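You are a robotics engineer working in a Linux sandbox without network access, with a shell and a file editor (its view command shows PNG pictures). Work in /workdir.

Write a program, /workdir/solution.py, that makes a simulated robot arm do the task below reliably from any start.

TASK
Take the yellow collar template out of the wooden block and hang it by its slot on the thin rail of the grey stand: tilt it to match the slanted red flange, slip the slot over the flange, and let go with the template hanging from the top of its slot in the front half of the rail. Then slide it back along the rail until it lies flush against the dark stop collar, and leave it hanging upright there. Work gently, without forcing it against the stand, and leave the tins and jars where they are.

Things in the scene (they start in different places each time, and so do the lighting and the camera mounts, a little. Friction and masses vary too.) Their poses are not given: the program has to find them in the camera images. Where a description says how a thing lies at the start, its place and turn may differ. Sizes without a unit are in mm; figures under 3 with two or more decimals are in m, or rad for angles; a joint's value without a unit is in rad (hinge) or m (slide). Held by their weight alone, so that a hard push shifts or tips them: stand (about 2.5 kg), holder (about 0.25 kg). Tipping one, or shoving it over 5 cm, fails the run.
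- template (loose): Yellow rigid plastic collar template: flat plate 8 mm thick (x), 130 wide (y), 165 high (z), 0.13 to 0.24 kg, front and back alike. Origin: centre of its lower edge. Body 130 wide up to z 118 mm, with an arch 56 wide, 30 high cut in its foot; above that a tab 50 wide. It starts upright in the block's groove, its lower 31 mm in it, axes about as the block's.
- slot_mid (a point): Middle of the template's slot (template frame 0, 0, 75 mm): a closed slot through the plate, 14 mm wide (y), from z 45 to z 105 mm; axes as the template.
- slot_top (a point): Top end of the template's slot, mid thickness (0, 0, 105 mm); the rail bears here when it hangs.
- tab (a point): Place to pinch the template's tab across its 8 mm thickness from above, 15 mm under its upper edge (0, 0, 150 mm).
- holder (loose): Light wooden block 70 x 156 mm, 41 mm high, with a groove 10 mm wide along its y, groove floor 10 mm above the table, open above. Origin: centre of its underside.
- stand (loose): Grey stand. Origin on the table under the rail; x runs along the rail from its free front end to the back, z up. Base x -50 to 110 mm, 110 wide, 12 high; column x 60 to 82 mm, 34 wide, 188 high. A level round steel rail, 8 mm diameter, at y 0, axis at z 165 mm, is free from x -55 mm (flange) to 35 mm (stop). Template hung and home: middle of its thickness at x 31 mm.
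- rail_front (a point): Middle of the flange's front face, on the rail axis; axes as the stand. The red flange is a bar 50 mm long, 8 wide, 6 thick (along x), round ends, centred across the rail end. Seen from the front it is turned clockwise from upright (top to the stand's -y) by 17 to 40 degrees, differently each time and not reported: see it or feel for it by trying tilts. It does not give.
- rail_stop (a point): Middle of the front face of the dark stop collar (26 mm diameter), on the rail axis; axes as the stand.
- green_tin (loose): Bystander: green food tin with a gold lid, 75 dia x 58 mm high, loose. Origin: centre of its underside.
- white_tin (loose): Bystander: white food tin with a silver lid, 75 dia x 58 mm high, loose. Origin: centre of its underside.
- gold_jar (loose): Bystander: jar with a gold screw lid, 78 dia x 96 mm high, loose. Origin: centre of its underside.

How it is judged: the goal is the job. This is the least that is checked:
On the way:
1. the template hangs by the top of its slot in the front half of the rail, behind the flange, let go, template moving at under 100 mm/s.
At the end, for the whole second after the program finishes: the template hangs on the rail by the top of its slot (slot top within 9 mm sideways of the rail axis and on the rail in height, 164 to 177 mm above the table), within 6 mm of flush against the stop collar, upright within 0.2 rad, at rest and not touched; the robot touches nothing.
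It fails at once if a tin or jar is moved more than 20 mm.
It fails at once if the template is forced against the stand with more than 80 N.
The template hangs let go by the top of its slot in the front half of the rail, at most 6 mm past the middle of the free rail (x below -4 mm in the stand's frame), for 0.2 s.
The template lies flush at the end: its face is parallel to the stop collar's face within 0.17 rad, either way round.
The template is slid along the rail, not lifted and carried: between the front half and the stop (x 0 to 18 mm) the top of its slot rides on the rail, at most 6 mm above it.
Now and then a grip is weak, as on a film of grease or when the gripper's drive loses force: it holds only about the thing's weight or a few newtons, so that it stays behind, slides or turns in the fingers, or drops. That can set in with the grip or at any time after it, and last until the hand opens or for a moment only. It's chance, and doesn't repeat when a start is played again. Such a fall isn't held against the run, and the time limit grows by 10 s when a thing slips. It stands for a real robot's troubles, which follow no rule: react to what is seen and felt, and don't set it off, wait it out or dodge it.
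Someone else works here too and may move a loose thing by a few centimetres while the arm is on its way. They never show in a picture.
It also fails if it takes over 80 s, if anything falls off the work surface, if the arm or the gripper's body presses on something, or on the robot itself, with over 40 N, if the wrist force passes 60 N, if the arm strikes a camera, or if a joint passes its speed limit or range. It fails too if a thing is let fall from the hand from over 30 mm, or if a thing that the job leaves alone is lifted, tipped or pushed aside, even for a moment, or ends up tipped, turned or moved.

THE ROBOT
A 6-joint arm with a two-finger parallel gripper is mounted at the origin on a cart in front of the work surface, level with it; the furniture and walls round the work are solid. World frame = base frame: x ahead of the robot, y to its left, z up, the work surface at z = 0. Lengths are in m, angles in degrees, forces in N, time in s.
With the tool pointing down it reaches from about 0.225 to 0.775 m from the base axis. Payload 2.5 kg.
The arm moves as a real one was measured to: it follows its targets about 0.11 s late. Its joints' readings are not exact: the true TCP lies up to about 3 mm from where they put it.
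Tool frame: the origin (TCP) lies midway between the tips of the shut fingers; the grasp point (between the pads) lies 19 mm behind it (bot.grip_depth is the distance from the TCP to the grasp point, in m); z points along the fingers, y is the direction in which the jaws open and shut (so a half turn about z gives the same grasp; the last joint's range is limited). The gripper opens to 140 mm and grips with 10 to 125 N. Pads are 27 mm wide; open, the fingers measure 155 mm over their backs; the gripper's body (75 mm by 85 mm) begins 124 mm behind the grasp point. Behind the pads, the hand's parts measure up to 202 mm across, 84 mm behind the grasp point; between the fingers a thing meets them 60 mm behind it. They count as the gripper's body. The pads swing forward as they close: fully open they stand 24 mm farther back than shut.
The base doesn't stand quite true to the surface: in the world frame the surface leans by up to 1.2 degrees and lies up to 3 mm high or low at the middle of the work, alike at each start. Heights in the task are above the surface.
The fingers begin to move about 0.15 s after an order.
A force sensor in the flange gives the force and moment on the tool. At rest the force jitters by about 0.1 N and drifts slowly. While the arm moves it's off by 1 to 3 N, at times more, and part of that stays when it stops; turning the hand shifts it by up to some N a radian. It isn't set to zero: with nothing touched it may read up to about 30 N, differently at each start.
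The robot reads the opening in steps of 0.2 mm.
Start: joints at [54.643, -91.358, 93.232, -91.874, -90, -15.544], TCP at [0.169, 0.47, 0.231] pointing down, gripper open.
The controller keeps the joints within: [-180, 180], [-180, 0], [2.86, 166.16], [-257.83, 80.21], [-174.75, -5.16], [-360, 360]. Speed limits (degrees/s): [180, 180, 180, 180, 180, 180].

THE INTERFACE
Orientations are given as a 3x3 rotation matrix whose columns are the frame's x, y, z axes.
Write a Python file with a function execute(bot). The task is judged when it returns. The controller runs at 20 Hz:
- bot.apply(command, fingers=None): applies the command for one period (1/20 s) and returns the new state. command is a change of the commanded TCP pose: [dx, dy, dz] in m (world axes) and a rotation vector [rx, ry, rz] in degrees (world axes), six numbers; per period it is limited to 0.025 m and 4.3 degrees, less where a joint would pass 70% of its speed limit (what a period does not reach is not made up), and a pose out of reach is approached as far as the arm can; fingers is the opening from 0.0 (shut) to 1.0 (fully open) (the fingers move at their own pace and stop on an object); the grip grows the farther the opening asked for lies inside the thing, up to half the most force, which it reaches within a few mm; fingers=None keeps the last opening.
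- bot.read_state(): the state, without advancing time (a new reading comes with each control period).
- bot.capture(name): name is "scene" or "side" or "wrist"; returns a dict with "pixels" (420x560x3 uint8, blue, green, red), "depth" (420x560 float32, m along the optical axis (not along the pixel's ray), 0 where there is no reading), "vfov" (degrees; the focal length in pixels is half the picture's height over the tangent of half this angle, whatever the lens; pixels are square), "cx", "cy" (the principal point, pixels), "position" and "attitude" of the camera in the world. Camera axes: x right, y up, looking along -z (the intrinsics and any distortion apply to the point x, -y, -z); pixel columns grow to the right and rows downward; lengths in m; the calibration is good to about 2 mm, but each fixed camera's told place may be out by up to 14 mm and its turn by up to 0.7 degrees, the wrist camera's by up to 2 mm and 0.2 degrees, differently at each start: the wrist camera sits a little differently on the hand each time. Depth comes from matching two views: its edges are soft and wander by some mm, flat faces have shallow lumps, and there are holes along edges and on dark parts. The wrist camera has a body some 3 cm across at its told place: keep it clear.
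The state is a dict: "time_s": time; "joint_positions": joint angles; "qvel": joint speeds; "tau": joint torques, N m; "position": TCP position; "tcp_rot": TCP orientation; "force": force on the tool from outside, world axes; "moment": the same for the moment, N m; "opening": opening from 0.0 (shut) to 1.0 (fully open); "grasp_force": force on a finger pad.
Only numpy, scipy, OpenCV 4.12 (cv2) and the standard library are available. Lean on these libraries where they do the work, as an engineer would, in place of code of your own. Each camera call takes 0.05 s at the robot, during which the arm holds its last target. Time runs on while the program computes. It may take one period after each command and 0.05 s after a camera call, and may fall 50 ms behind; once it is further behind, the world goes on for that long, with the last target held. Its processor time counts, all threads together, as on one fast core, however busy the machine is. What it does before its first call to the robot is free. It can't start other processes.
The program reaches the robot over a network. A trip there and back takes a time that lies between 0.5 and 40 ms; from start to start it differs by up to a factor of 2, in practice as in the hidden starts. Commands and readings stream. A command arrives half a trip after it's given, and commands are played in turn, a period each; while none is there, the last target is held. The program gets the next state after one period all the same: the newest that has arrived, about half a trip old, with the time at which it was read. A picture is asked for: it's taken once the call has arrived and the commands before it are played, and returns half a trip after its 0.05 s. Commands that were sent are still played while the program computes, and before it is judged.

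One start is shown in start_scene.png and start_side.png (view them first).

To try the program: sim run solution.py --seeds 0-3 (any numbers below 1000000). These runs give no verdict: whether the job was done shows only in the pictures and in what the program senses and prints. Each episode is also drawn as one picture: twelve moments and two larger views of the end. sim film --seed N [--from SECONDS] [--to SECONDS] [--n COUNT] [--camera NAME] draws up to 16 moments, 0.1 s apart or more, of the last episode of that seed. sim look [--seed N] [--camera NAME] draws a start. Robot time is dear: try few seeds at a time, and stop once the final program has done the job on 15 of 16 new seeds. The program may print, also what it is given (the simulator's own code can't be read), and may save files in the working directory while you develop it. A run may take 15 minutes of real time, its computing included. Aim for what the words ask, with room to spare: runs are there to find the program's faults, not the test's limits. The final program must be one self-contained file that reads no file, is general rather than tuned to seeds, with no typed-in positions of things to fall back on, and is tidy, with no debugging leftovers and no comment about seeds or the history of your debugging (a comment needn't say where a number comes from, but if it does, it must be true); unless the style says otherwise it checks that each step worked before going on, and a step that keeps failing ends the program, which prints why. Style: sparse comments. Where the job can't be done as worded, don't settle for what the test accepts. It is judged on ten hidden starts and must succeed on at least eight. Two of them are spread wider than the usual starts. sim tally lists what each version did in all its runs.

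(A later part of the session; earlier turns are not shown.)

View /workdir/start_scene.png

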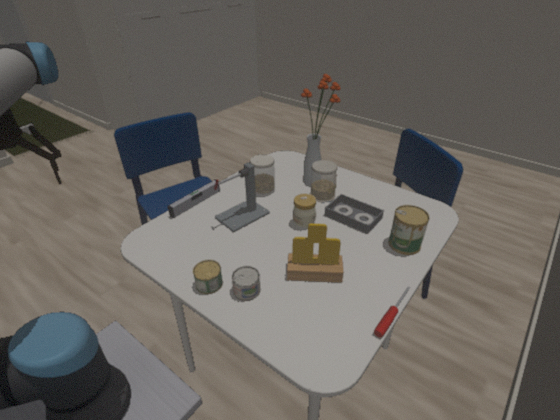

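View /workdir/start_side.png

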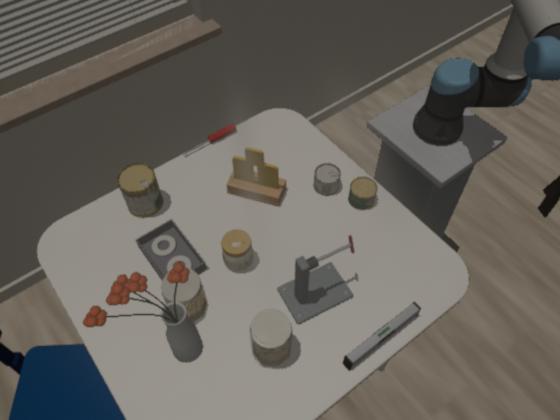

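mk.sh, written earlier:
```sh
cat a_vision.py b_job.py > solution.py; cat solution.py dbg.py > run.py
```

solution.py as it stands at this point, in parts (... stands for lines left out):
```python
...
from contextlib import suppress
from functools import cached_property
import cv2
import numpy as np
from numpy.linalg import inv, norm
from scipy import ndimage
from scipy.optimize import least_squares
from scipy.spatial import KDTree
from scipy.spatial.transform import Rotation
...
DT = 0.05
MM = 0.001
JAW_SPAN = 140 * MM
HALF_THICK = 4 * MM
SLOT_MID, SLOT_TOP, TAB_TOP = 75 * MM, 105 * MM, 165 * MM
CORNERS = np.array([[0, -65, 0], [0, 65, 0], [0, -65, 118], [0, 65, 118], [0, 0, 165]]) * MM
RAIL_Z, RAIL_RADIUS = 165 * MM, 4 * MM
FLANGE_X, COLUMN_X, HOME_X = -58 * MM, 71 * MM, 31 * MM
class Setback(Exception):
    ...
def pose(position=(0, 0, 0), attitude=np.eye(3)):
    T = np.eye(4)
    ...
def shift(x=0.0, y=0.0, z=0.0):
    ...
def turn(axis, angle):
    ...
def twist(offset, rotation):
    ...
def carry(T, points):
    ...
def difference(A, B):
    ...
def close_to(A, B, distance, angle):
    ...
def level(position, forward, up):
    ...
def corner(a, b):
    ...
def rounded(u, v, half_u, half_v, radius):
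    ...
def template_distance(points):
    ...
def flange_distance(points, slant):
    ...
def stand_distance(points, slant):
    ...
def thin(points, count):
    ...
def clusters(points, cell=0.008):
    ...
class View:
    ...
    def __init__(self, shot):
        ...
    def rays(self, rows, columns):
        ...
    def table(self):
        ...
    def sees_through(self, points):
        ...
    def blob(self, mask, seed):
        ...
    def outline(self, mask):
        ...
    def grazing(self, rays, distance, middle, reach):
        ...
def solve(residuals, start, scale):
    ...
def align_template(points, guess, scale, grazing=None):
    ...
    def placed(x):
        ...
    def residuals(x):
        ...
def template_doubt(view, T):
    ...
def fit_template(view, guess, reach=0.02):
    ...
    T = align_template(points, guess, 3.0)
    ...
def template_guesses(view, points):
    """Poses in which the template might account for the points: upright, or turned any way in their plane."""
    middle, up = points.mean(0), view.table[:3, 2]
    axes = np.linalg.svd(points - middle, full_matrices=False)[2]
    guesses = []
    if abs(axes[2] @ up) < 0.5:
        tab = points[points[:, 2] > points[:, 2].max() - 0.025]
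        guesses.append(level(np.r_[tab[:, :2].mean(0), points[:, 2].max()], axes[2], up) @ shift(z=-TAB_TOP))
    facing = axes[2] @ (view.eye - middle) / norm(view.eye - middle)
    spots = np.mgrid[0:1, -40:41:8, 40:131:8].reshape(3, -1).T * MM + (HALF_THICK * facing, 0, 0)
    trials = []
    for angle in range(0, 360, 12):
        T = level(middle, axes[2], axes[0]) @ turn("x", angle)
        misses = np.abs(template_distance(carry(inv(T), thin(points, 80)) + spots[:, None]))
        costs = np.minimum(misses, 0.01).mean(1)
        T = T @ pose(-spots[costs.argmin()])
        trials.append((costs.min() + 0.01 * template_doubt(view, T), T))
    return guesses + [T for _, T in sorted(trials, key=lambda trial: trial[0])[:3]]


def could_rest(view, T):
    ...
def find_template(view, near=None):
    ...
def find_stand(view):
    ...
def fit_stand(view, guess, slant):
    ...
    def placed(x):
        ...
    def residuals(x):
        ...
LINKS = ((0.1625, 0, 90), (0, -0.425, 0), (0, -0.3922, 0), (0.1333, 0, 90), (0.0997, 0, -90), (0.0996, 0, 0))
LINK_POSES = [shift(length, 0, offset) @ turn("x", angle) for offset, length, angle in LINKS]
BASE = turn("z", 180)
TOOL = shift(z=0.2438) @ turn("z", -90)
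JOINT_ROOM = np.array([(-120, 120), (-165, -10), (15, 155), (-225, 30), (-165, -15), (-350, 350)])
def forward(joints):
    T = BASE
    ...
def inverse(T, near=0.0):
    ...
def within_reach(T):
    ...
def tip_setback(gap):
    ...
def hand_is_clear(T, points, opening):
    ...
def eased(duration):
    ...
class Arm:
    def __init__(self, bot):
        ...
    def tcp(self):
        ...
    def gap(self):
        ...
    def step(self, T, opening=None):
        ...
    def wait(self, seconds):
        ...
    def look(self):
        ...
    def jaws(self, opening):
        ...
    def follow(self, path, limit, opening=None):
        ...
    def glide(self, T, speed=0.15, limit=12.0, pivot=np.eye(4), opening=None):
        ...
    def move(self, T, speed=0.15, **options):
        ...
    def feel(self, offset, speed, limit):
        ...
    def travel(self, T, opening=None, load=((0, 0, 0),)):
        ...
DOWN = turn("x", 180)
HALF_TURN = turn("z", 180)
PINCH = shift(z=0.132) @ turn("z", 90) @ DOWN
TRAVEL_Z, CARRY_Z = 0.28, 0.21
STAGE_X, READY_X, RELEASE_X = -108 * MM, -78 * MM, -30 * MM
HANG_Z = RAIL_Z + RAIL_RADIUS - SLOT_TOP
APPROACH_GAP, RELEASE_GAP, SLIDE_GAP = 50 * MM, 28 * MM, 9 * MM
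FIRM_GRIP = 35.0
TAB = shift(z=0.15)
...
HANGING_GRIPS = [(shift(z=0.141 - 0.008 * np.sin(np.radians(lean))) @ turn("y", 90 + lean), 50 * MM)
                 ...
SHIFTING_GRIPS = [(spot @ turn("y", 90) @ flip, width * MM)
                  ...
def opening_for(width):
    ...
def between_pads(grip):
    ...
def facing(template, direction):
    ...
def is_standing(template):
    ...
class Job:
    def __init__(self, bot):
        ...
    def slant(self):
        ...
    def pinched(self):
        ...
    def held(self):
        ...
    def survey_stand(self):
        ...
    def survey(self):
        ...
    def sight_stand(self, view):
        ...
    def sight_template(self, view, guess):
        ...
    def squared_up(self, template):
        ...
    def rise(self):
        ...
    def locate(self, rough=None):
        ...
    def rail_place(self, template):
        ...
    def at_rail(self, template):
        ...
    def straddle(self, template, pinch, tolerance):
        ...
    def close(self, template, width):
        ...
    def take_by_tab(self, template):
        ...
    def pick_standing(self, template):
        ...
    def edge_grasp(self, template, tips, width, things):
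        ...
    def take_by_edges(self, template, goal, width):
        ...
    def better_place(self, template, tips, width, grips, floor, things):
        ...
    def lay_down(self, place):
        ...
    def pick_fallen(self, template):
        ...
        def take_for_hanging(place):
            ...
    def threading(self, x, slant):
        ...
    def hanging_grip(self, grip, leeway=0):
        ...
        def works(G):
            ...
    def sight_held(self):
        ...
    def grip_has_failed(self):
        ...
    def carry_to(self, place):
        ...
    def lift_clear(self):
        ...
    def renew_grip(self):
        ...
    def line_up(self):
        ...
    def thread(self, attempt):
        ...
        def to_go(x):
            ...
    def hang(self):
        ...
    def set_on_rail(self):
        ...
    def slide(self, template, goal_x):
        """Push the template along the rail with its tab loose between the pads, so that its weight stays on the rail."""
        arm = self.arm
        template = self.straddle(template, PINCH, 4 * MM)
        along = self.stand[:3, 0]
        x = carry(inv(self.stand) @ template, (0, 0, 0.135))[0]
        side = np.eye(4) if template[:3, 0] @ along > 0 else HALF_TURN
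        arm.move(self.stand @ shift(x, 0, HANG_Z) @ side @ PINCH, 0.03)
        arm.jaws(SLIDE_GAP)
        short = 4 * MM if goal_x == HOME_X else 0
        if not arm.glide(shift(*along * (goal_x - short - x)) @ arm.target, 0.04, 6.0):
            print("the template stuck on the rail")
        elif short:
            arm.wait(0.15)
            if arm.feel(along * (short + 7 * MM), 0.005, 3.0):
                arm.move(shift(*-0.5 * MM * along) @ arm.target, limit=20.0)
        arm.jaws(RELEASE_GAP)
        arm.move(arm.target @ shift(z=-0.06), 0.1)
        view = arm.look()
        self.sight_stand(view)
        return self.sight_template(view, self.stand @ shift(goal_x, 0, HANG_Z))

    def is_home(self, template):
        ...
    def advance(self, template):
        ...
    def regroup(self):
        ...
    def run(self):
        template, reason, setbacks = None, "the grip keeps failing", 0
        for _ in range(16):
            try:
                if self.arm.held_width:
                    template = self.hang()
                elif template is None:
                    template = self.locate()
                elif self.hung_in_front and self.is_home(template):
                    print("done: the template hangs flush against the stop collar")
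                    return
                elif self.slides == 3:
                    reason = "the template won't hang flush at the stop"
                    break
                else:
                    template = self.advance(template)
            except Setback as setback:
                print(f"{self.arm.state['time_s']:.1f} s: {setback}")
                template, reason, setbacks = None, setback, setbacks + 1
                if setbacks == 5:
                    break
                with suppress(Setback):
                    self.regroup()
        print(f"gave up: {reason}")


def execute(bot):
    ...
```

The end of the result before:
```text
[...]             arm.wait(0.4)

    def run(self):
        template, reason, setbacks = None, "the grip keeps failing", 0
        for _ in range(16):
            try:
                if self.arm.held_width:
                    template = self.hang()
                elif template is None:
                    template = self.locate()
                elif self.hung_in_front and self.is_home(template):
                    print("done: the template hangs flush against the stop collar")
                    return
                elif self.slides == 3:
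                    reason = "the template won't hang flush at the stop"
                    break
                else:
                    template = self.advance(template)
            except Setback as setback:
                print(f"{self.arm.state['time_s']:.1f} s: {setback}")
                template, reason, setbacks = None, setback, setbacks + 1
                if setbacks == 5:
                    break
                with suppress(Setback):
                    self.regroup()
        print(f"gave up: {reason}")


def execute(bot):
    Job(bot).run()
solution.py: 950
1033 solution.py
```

```bash
cd /workdir; python3 - <<'E'
def edit(f,pairs):
    s=open(f).read()
    for a,b in pairs:
        assert s.count(a)==1,a
        s=s.replace(a,b)
    open(f,'w').write(s)
edit('a_vision.py',[("    facing = axes[2] @","    face_on = axes[2] @"),("(HALF_THICK * facing, 0, 0)","(HALF_THICK * face_on, 0, 0)")])
edit('b_job.py',[('"""Push the template along the rail with its tab loose between the pads, so that its weight stays on the rail."""','"""Push the template along with its tab loose between the pads, so that its weight stays on the rail."""'),
('''                    print("done: the template hangs flush against the stop collar")
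''','''                    gap = (HOME_X - self.rail_place(template)) / MM
                    print(f"done: the template hangs upright at the stop collar (gap seen: {gap:.1f} mm)")
''')])
E
sh mk.sh; awk 'length>120{print FNR}' solution.py; md5sum solution.py; sim run solution.py --seeds 1000-1007
```

```text
d5661578ff21bf2896a5e840f07d9c61  solution.py
seed 1000: ran (36.57 s, 0.66 s of it while the program computed)
  peaks (forces smoothed over 0.04 s; joint_speed as a share of its limit): {'wrist_N': 5.07, 'joint_speed': 0.23}; upsets: ['stand was moved 30 mm at 3.0 s']
  printed:
    done: the template hangs upright at the stop collar (gap seen: 0.8 mm)
seed 1001: ran (33.98 s, 0.49 s of it while the program computed)
  peaks (forces smoothed over 0.04 s; joint_speed as a share of its limit): {'wrist_N': 5.0, 'joint_speed': 0.27}
  printed:
    the grip is weak: opening and closing again
    done: the template hangs upright at the stop collar (gap seen: 0.4 mm)
seed 1002: ran (37.34 s, 0.79 s of it while the program computed)
  peaks (forces smoothed over 0.04 s; joint_speed as a share of its limit): {'wrist_N': 4.14, 'joint_speed': 0.2}
  printed:
    done: the template hangs upright at the stop collar (gap seen: 1.1 mm)
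seed 1003: ran (35.22 s, 0.66 s of it while the program computed)
  peaks (forces smoothed over 0.04 s; joint_speed as a share of its limit): {'wrist_N': 6.42, 'joint_speed': 0.27}; upsets: ['stand was moved 34 mm at 15.7 s']
  printed:
    the grip is weak: opening and closing again
    done: the template hangs upright at the stop collar (gap seen: 1.2 mm)
seed 1004: ran (23.68 s, 1.99 s of it while the program computed)
  peaks (forces smoothed over 0.04 s; joint_speed as a share of its limit): {'wrist_N': 1.31, 'joint_speed': 0.37}
  printed:
    5.0 s: the template is no longer where it stood
    10.1 s: the template is no longer where it stood
    13.6 s: the template isn't where it was thought to be
    17.1 s: the template is no longer where it stood
    22.1 s: the template is no longer where it stood
    gave up: the template is no longer where it stood
seed 1005: ran (32.92 s, 0.53 s of it while the program computed)
  peaks (forces smoothed over 0.04 s; joint_speed as a share of its limit): {'wrist_N': 5.22, 'joint_speed': 0.23}
  printed:
    done: the template hangs upright at the stop collar (gap seen: 0.4 mm)
seed 1006: ran (57.17 s, 0.68 s of it while the program computed)
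  peaks (forces smoothed over 0.04 s; joint_speed as a share of its limit): {'wrist_N': 9.78, 'joint_speed': 0.23}; upsets: ['stand was moved 27 mm at 19.3 s']
  printed:
    done: the template hangs upright at the stop collar (gap seen: 0.5 mm)
seed 1007: ran (36.59 s, 0.67 s of it while the program computed)
  peaks (forces smoothed over 0.04 s; joint_speed as a share of its limit): {'wrist_N': 4.95, 'joint_speed': 0.22}; upsets: ['stand was moved 19 mm at 3.4 s']
  printed:
    the grip is weak: opening and closing again
    done: the template hangs upright at the stop collar (gap seen: 0.8 mm)
seed 1000 drawn, picture: /workdir/pics/film_46_1000.png
seed 1001 drawn, picture: /workdir/pics/film_46_1001.png
seed 1002 drawn, picture: /workdir/pics/film_46_1002.png
seed 1003 drawn, picture: /workdir/pics/film_46_1003.png
seed 1004 drawn, picture: /workdir/pics/film_46_1004.png
seed 1005 drawn, picture: /workdir/pics/film_46_1005.png
seed 1006 drawn, picture: /workdir/pics/film_46_1006.png
seed 1007 drawn, picture: /workdir/pics/film_46_1007.png
8 run
```

View /workdir/pics/film_46_1004.png

View /workdir/pics/film_46_1006.png

```bash
cd /workdir; sim run run.py --seeds 1004; sim run run.py --seeds 1006
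```

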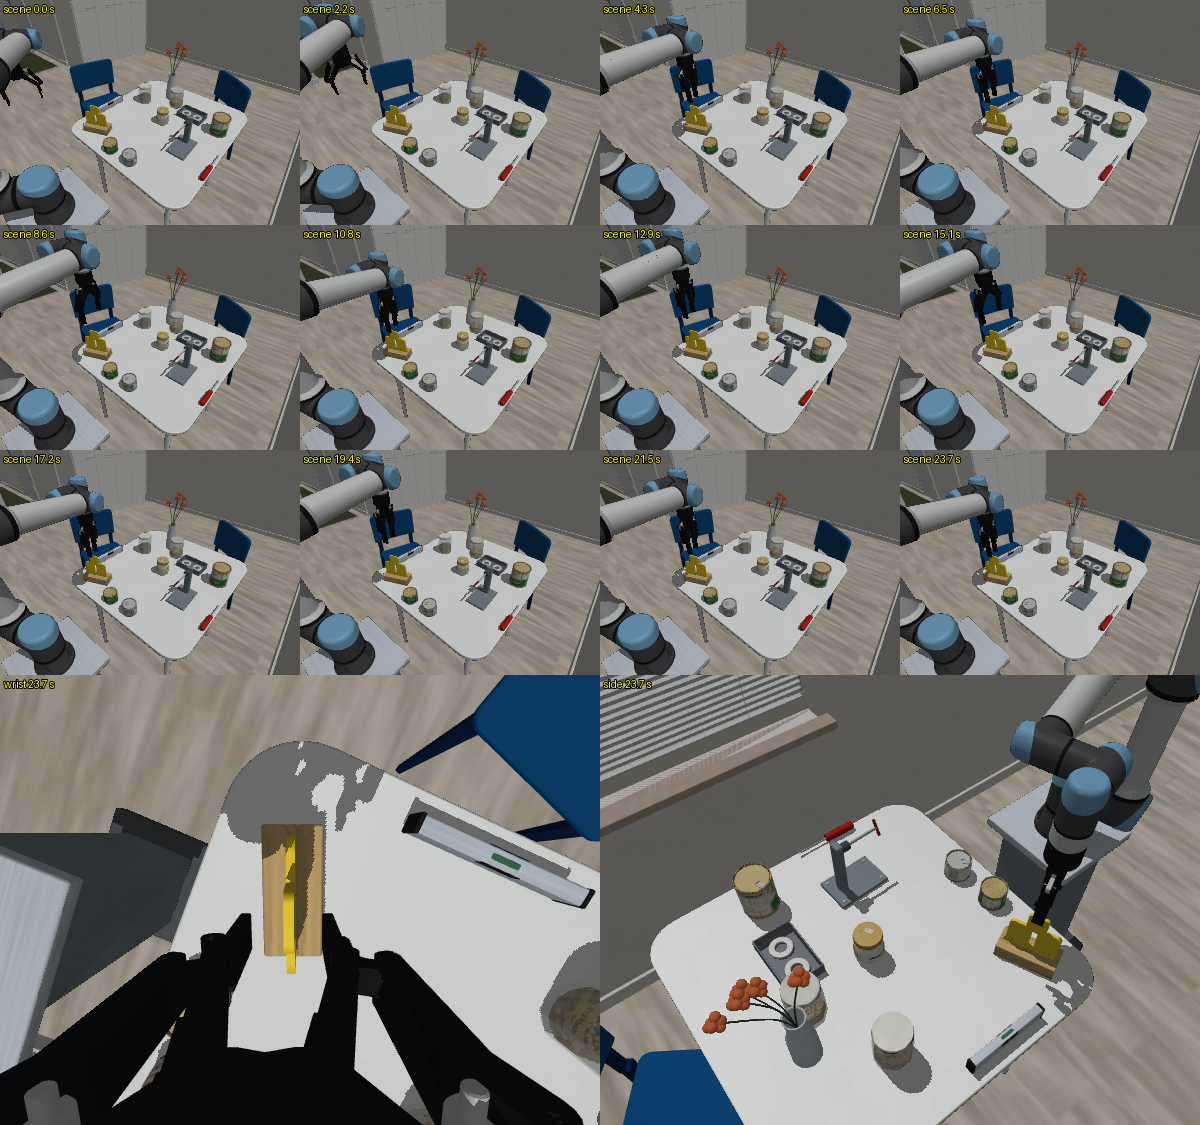

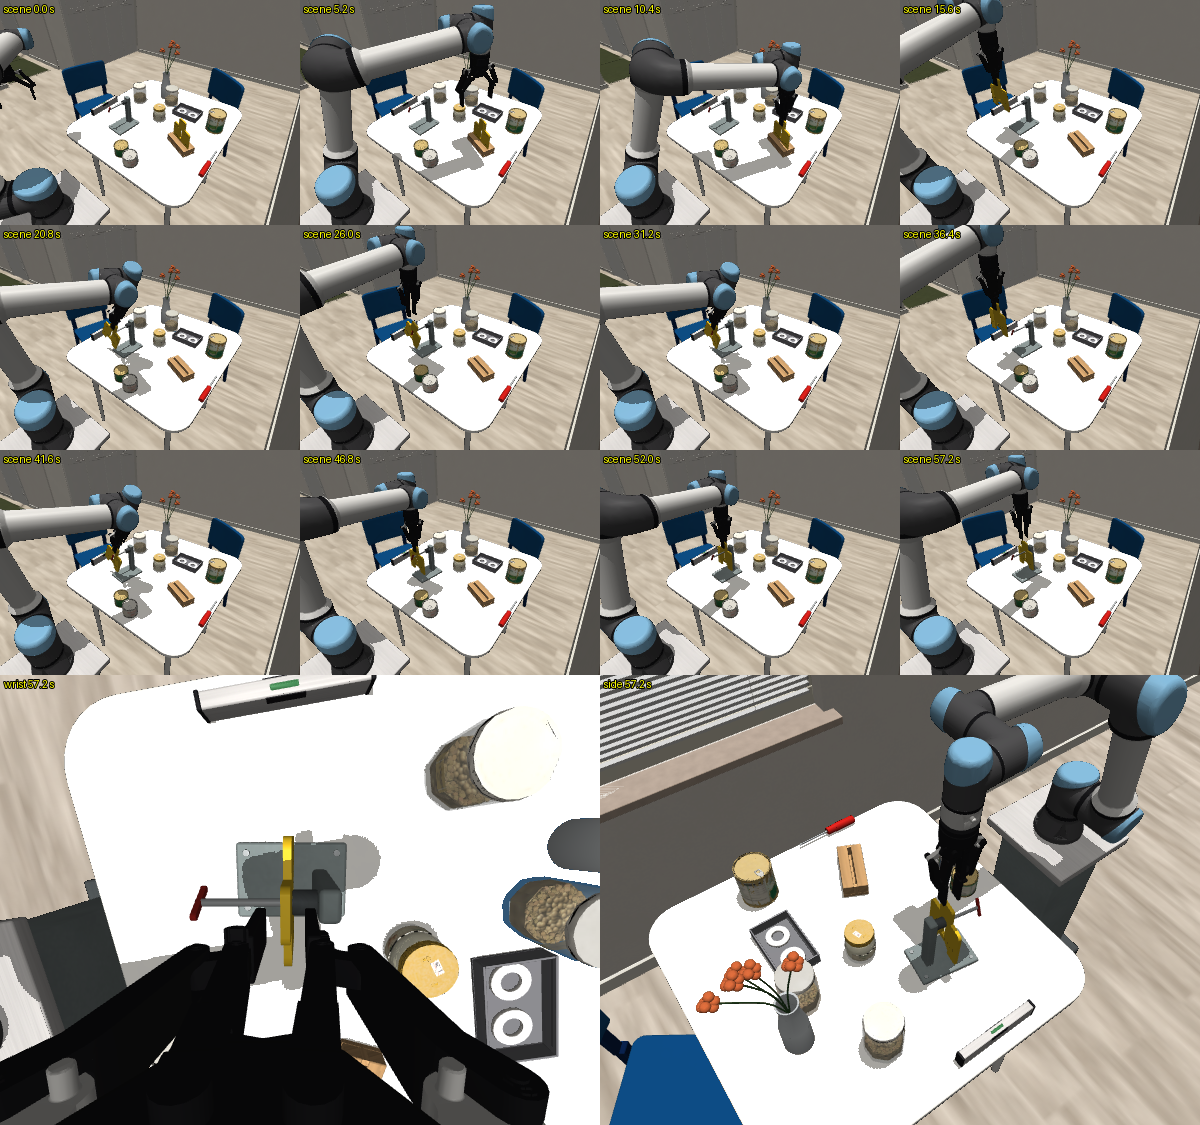

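```text
seed 1004: ran (23.87 s, 2.08 s of it while the program computed)
  peaks (forces smoothed over 0.04 s; joint_speed as a share of its limit): {'wrist_N': 1.31, 'joint_speed': 0.37}
  printed:
      0.9   survey T [ 423.1  253.    13.1 -156.4    0.5   -1.4] S [ 598.  -192.2    0.     0.     0.     0. ]
      3.6   sight_template #2 [415.  265.4  16.4  23.7   0.4   0.6]
      3.6 pick_standing
      5.1   sight_template #3 None
    5.1 s: the template is no longer where it stood
      7.7   survey T [ 425.1  253.1   17.1 -158.7   -0.2   -2.3] S [ 598.  -192.2    0.     0.     0.     0. ]
      8.8   sight_template #7 None
    8.8 s: the template isn't where it was thought to be
     10.0   survey T [ 424.7  253.6   15.9 -156.3    1.4    2.2] S [ 598.  -192.2    0.     0.     0.     0. ]
     10.8   sight_template #11 [415.3 264.5  16.3  23.7   0.6   0.2]
     10.8 pick_standing
     12.2   sight_template #12 None
    12.2 s: the template is no longer where it stood
     14.7   survey T [ 423.7  250.9   16.4 -156.8    0.1    2. ] S [ 598.  -192.2    0.     0.     0.     0. ]
     15.8   sight_template #16 [414.4 265.5  16.2  23.8   0.7   0.5]
     15.8 pick_standing
     17.2   sight_template #17 None
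    17.2 s: the template is no longer where it stood
     19.6   survey T [ 425.7  255.6   17.3 -154.8    1.5   -4.2] S [ 598.  -192.2    0.     0.     0.     0. ]
     20.7   sight_template #21 [415.  265.   16.4  23.8   0.4   0.3]
     20.7 pick_standing
     22.3   sight_template #22 None
    22.3 s: the template is no longer where it stood
    gave up: the template is no longer where it stood
    grip events []
     22.3 d/r_22177117.pkl
seed 1004 drawn, picture: /workdir/pics/film_47_1004.png
1 run
seed 1006: ran (56.64 s, 0.79 s of it while the program computed)
  peaks (forces smoothed over 0.04 s; joint_speed as a share of its limit): {'wrist_N': 10.07, 'joint_speed': 0.23}; upsets: ['stand was moved 27 mm at 19.3 s']
  printed:
      0.9   survey T [ 624.  -199.    21.9  154.6   -0.3   -0. ] S [541.5 161.4   0.   -4.    0.    0. ]
      5.8   sight_template #2 [ 623.8 -204.4    8.9  -25.1    0.5    0.4]
      5.8 pick_standing
      7.3   sight_template #3 [ 623.8 -205.1    8.9  -25.1    0.6    0.2]
      9.1   sight_template #4 [ 624.2 -205.5    8.9  -25.2    0.4    0.3]
     11.1 hang
     15.3   sight_held #5 grip [  0.    0.3 132.1   0.    0.    0. ] 61N S [531.3 160.    2.4  -5.3] 29.3
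     17.2   sight_held #6 grip [  0.    0.4 132.2   0.    0.   -0. ] 61N S [531.8 161.    3.2  -5.3] 27.6
     18.1   sight_held #7 grip [  0.    0.3 132.1   0.    0.    0.1] 61N S [532.  160.9   3.   -5.3] 27.8
     18.1 thread
     21.4   sight_held #8 grip [  0.    0.3 132.1   0.    0.    0.1] 61N S None 0.0
     21.4 set_on_rail
     22.8    follow False limit 6.0 peak [-1.4 -3.9 13.2] 23/28
     22.9   sight_held #9 grip [  0.   -3.6 132.8   0.    0.   -9.3] 61N S None 0.0
     23.4    follow False limit 5.0 peak [-1.2 -0.4 13.2] 5/22
     24.5   sight_template #10 [506.7 201.4  95.2  -9.    0.2  27.2] top-in-stand [-32.7  -8.7 185.4  -3.8  -0.1  26.8]
     24.5 pick_standing
     25.8   sight_template #11 [506.9 202.2  95.7  -9.    0.2  28.2] top-in-stand [-32.8  -9.4 185.1  -3.7  -0.2  27.8]
     27.3   sight_template #12 [506.4 202.7  96.1  -9.    0.3  28.1] top-in-stand [-33.1  -8.8 185.6  -3.7   0.   27.7]
     29.0   sight_template #13 [507.1 202.7  96.1  -9.    0.1  28.1] top-in-stand [-32.7  -8.7 185.5  -3.7  -0.3  27.7]
     33.7 hang
     36.1   sight_held #14 grip [  0.    0.  132.3   0.    0.   -0. ] 61N S [557.  160.2   2.2  -9.1] 28.0
     37.9   sight_held #15 grip [  0.    0.1 132.4   0.    0.   -0.1] 61N S [557.8 160.8   2.9  -8.7] 28.4
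     38.8   sight_held #16 grip [  0.   -0.1 132.3   0.    0.    0.1] 61N S [557.8 160.6   2.8  -8.7] 27.6
     38.8 thread
     42.2   sight_held #17 grip [  0.   -0.  132.3   0.    0.    0. ] 61N S [557.8 160.4   2.7  -8.7] 27.3
     42.2 set_on_rail
     43.9    follow True limit 6.0 peak [ 0.2 -0.1  4.8] 28/27
     44.0   sight_held #18 grip [  0.    0.1 132.4   0.    0.   -0.1] 61N S [557.4 159.7   2.2  -9. ] 27.1
     46.2    follow False limit 2.0 peak [-1.  0.  5.] 10/13
     47.3   sight_template #19 [526.3 164.6  66.3  -9.    0.6   0.5] top-in-stand [-31.6   0.1 168.9  -0.1   0.2   0.1]
     47.3 slide
     52.7    follow False limit 3.0 peak [-4.5  0.1  2.5] 32/44
     54.8   sight_template #20 [587.8 154.3  65.9  -8.3   0.6   0.3] top-in-stand [ 30.5   0.3 169.2   0.5   0.2  -0.1]
    done: the template hangs upright at the stop collar (gap seen: 0.5 mm)
    grip events [(9.87, 60, 6.0), (23.63, 0, 17.9), (29.83, 60, 6.0), (46.42, 0, 17.9)]
     55.1 d/r_22192811.pkl
seed 1006 drawn, picture: /workdir/pics/film_48_1006.png
1 run
```

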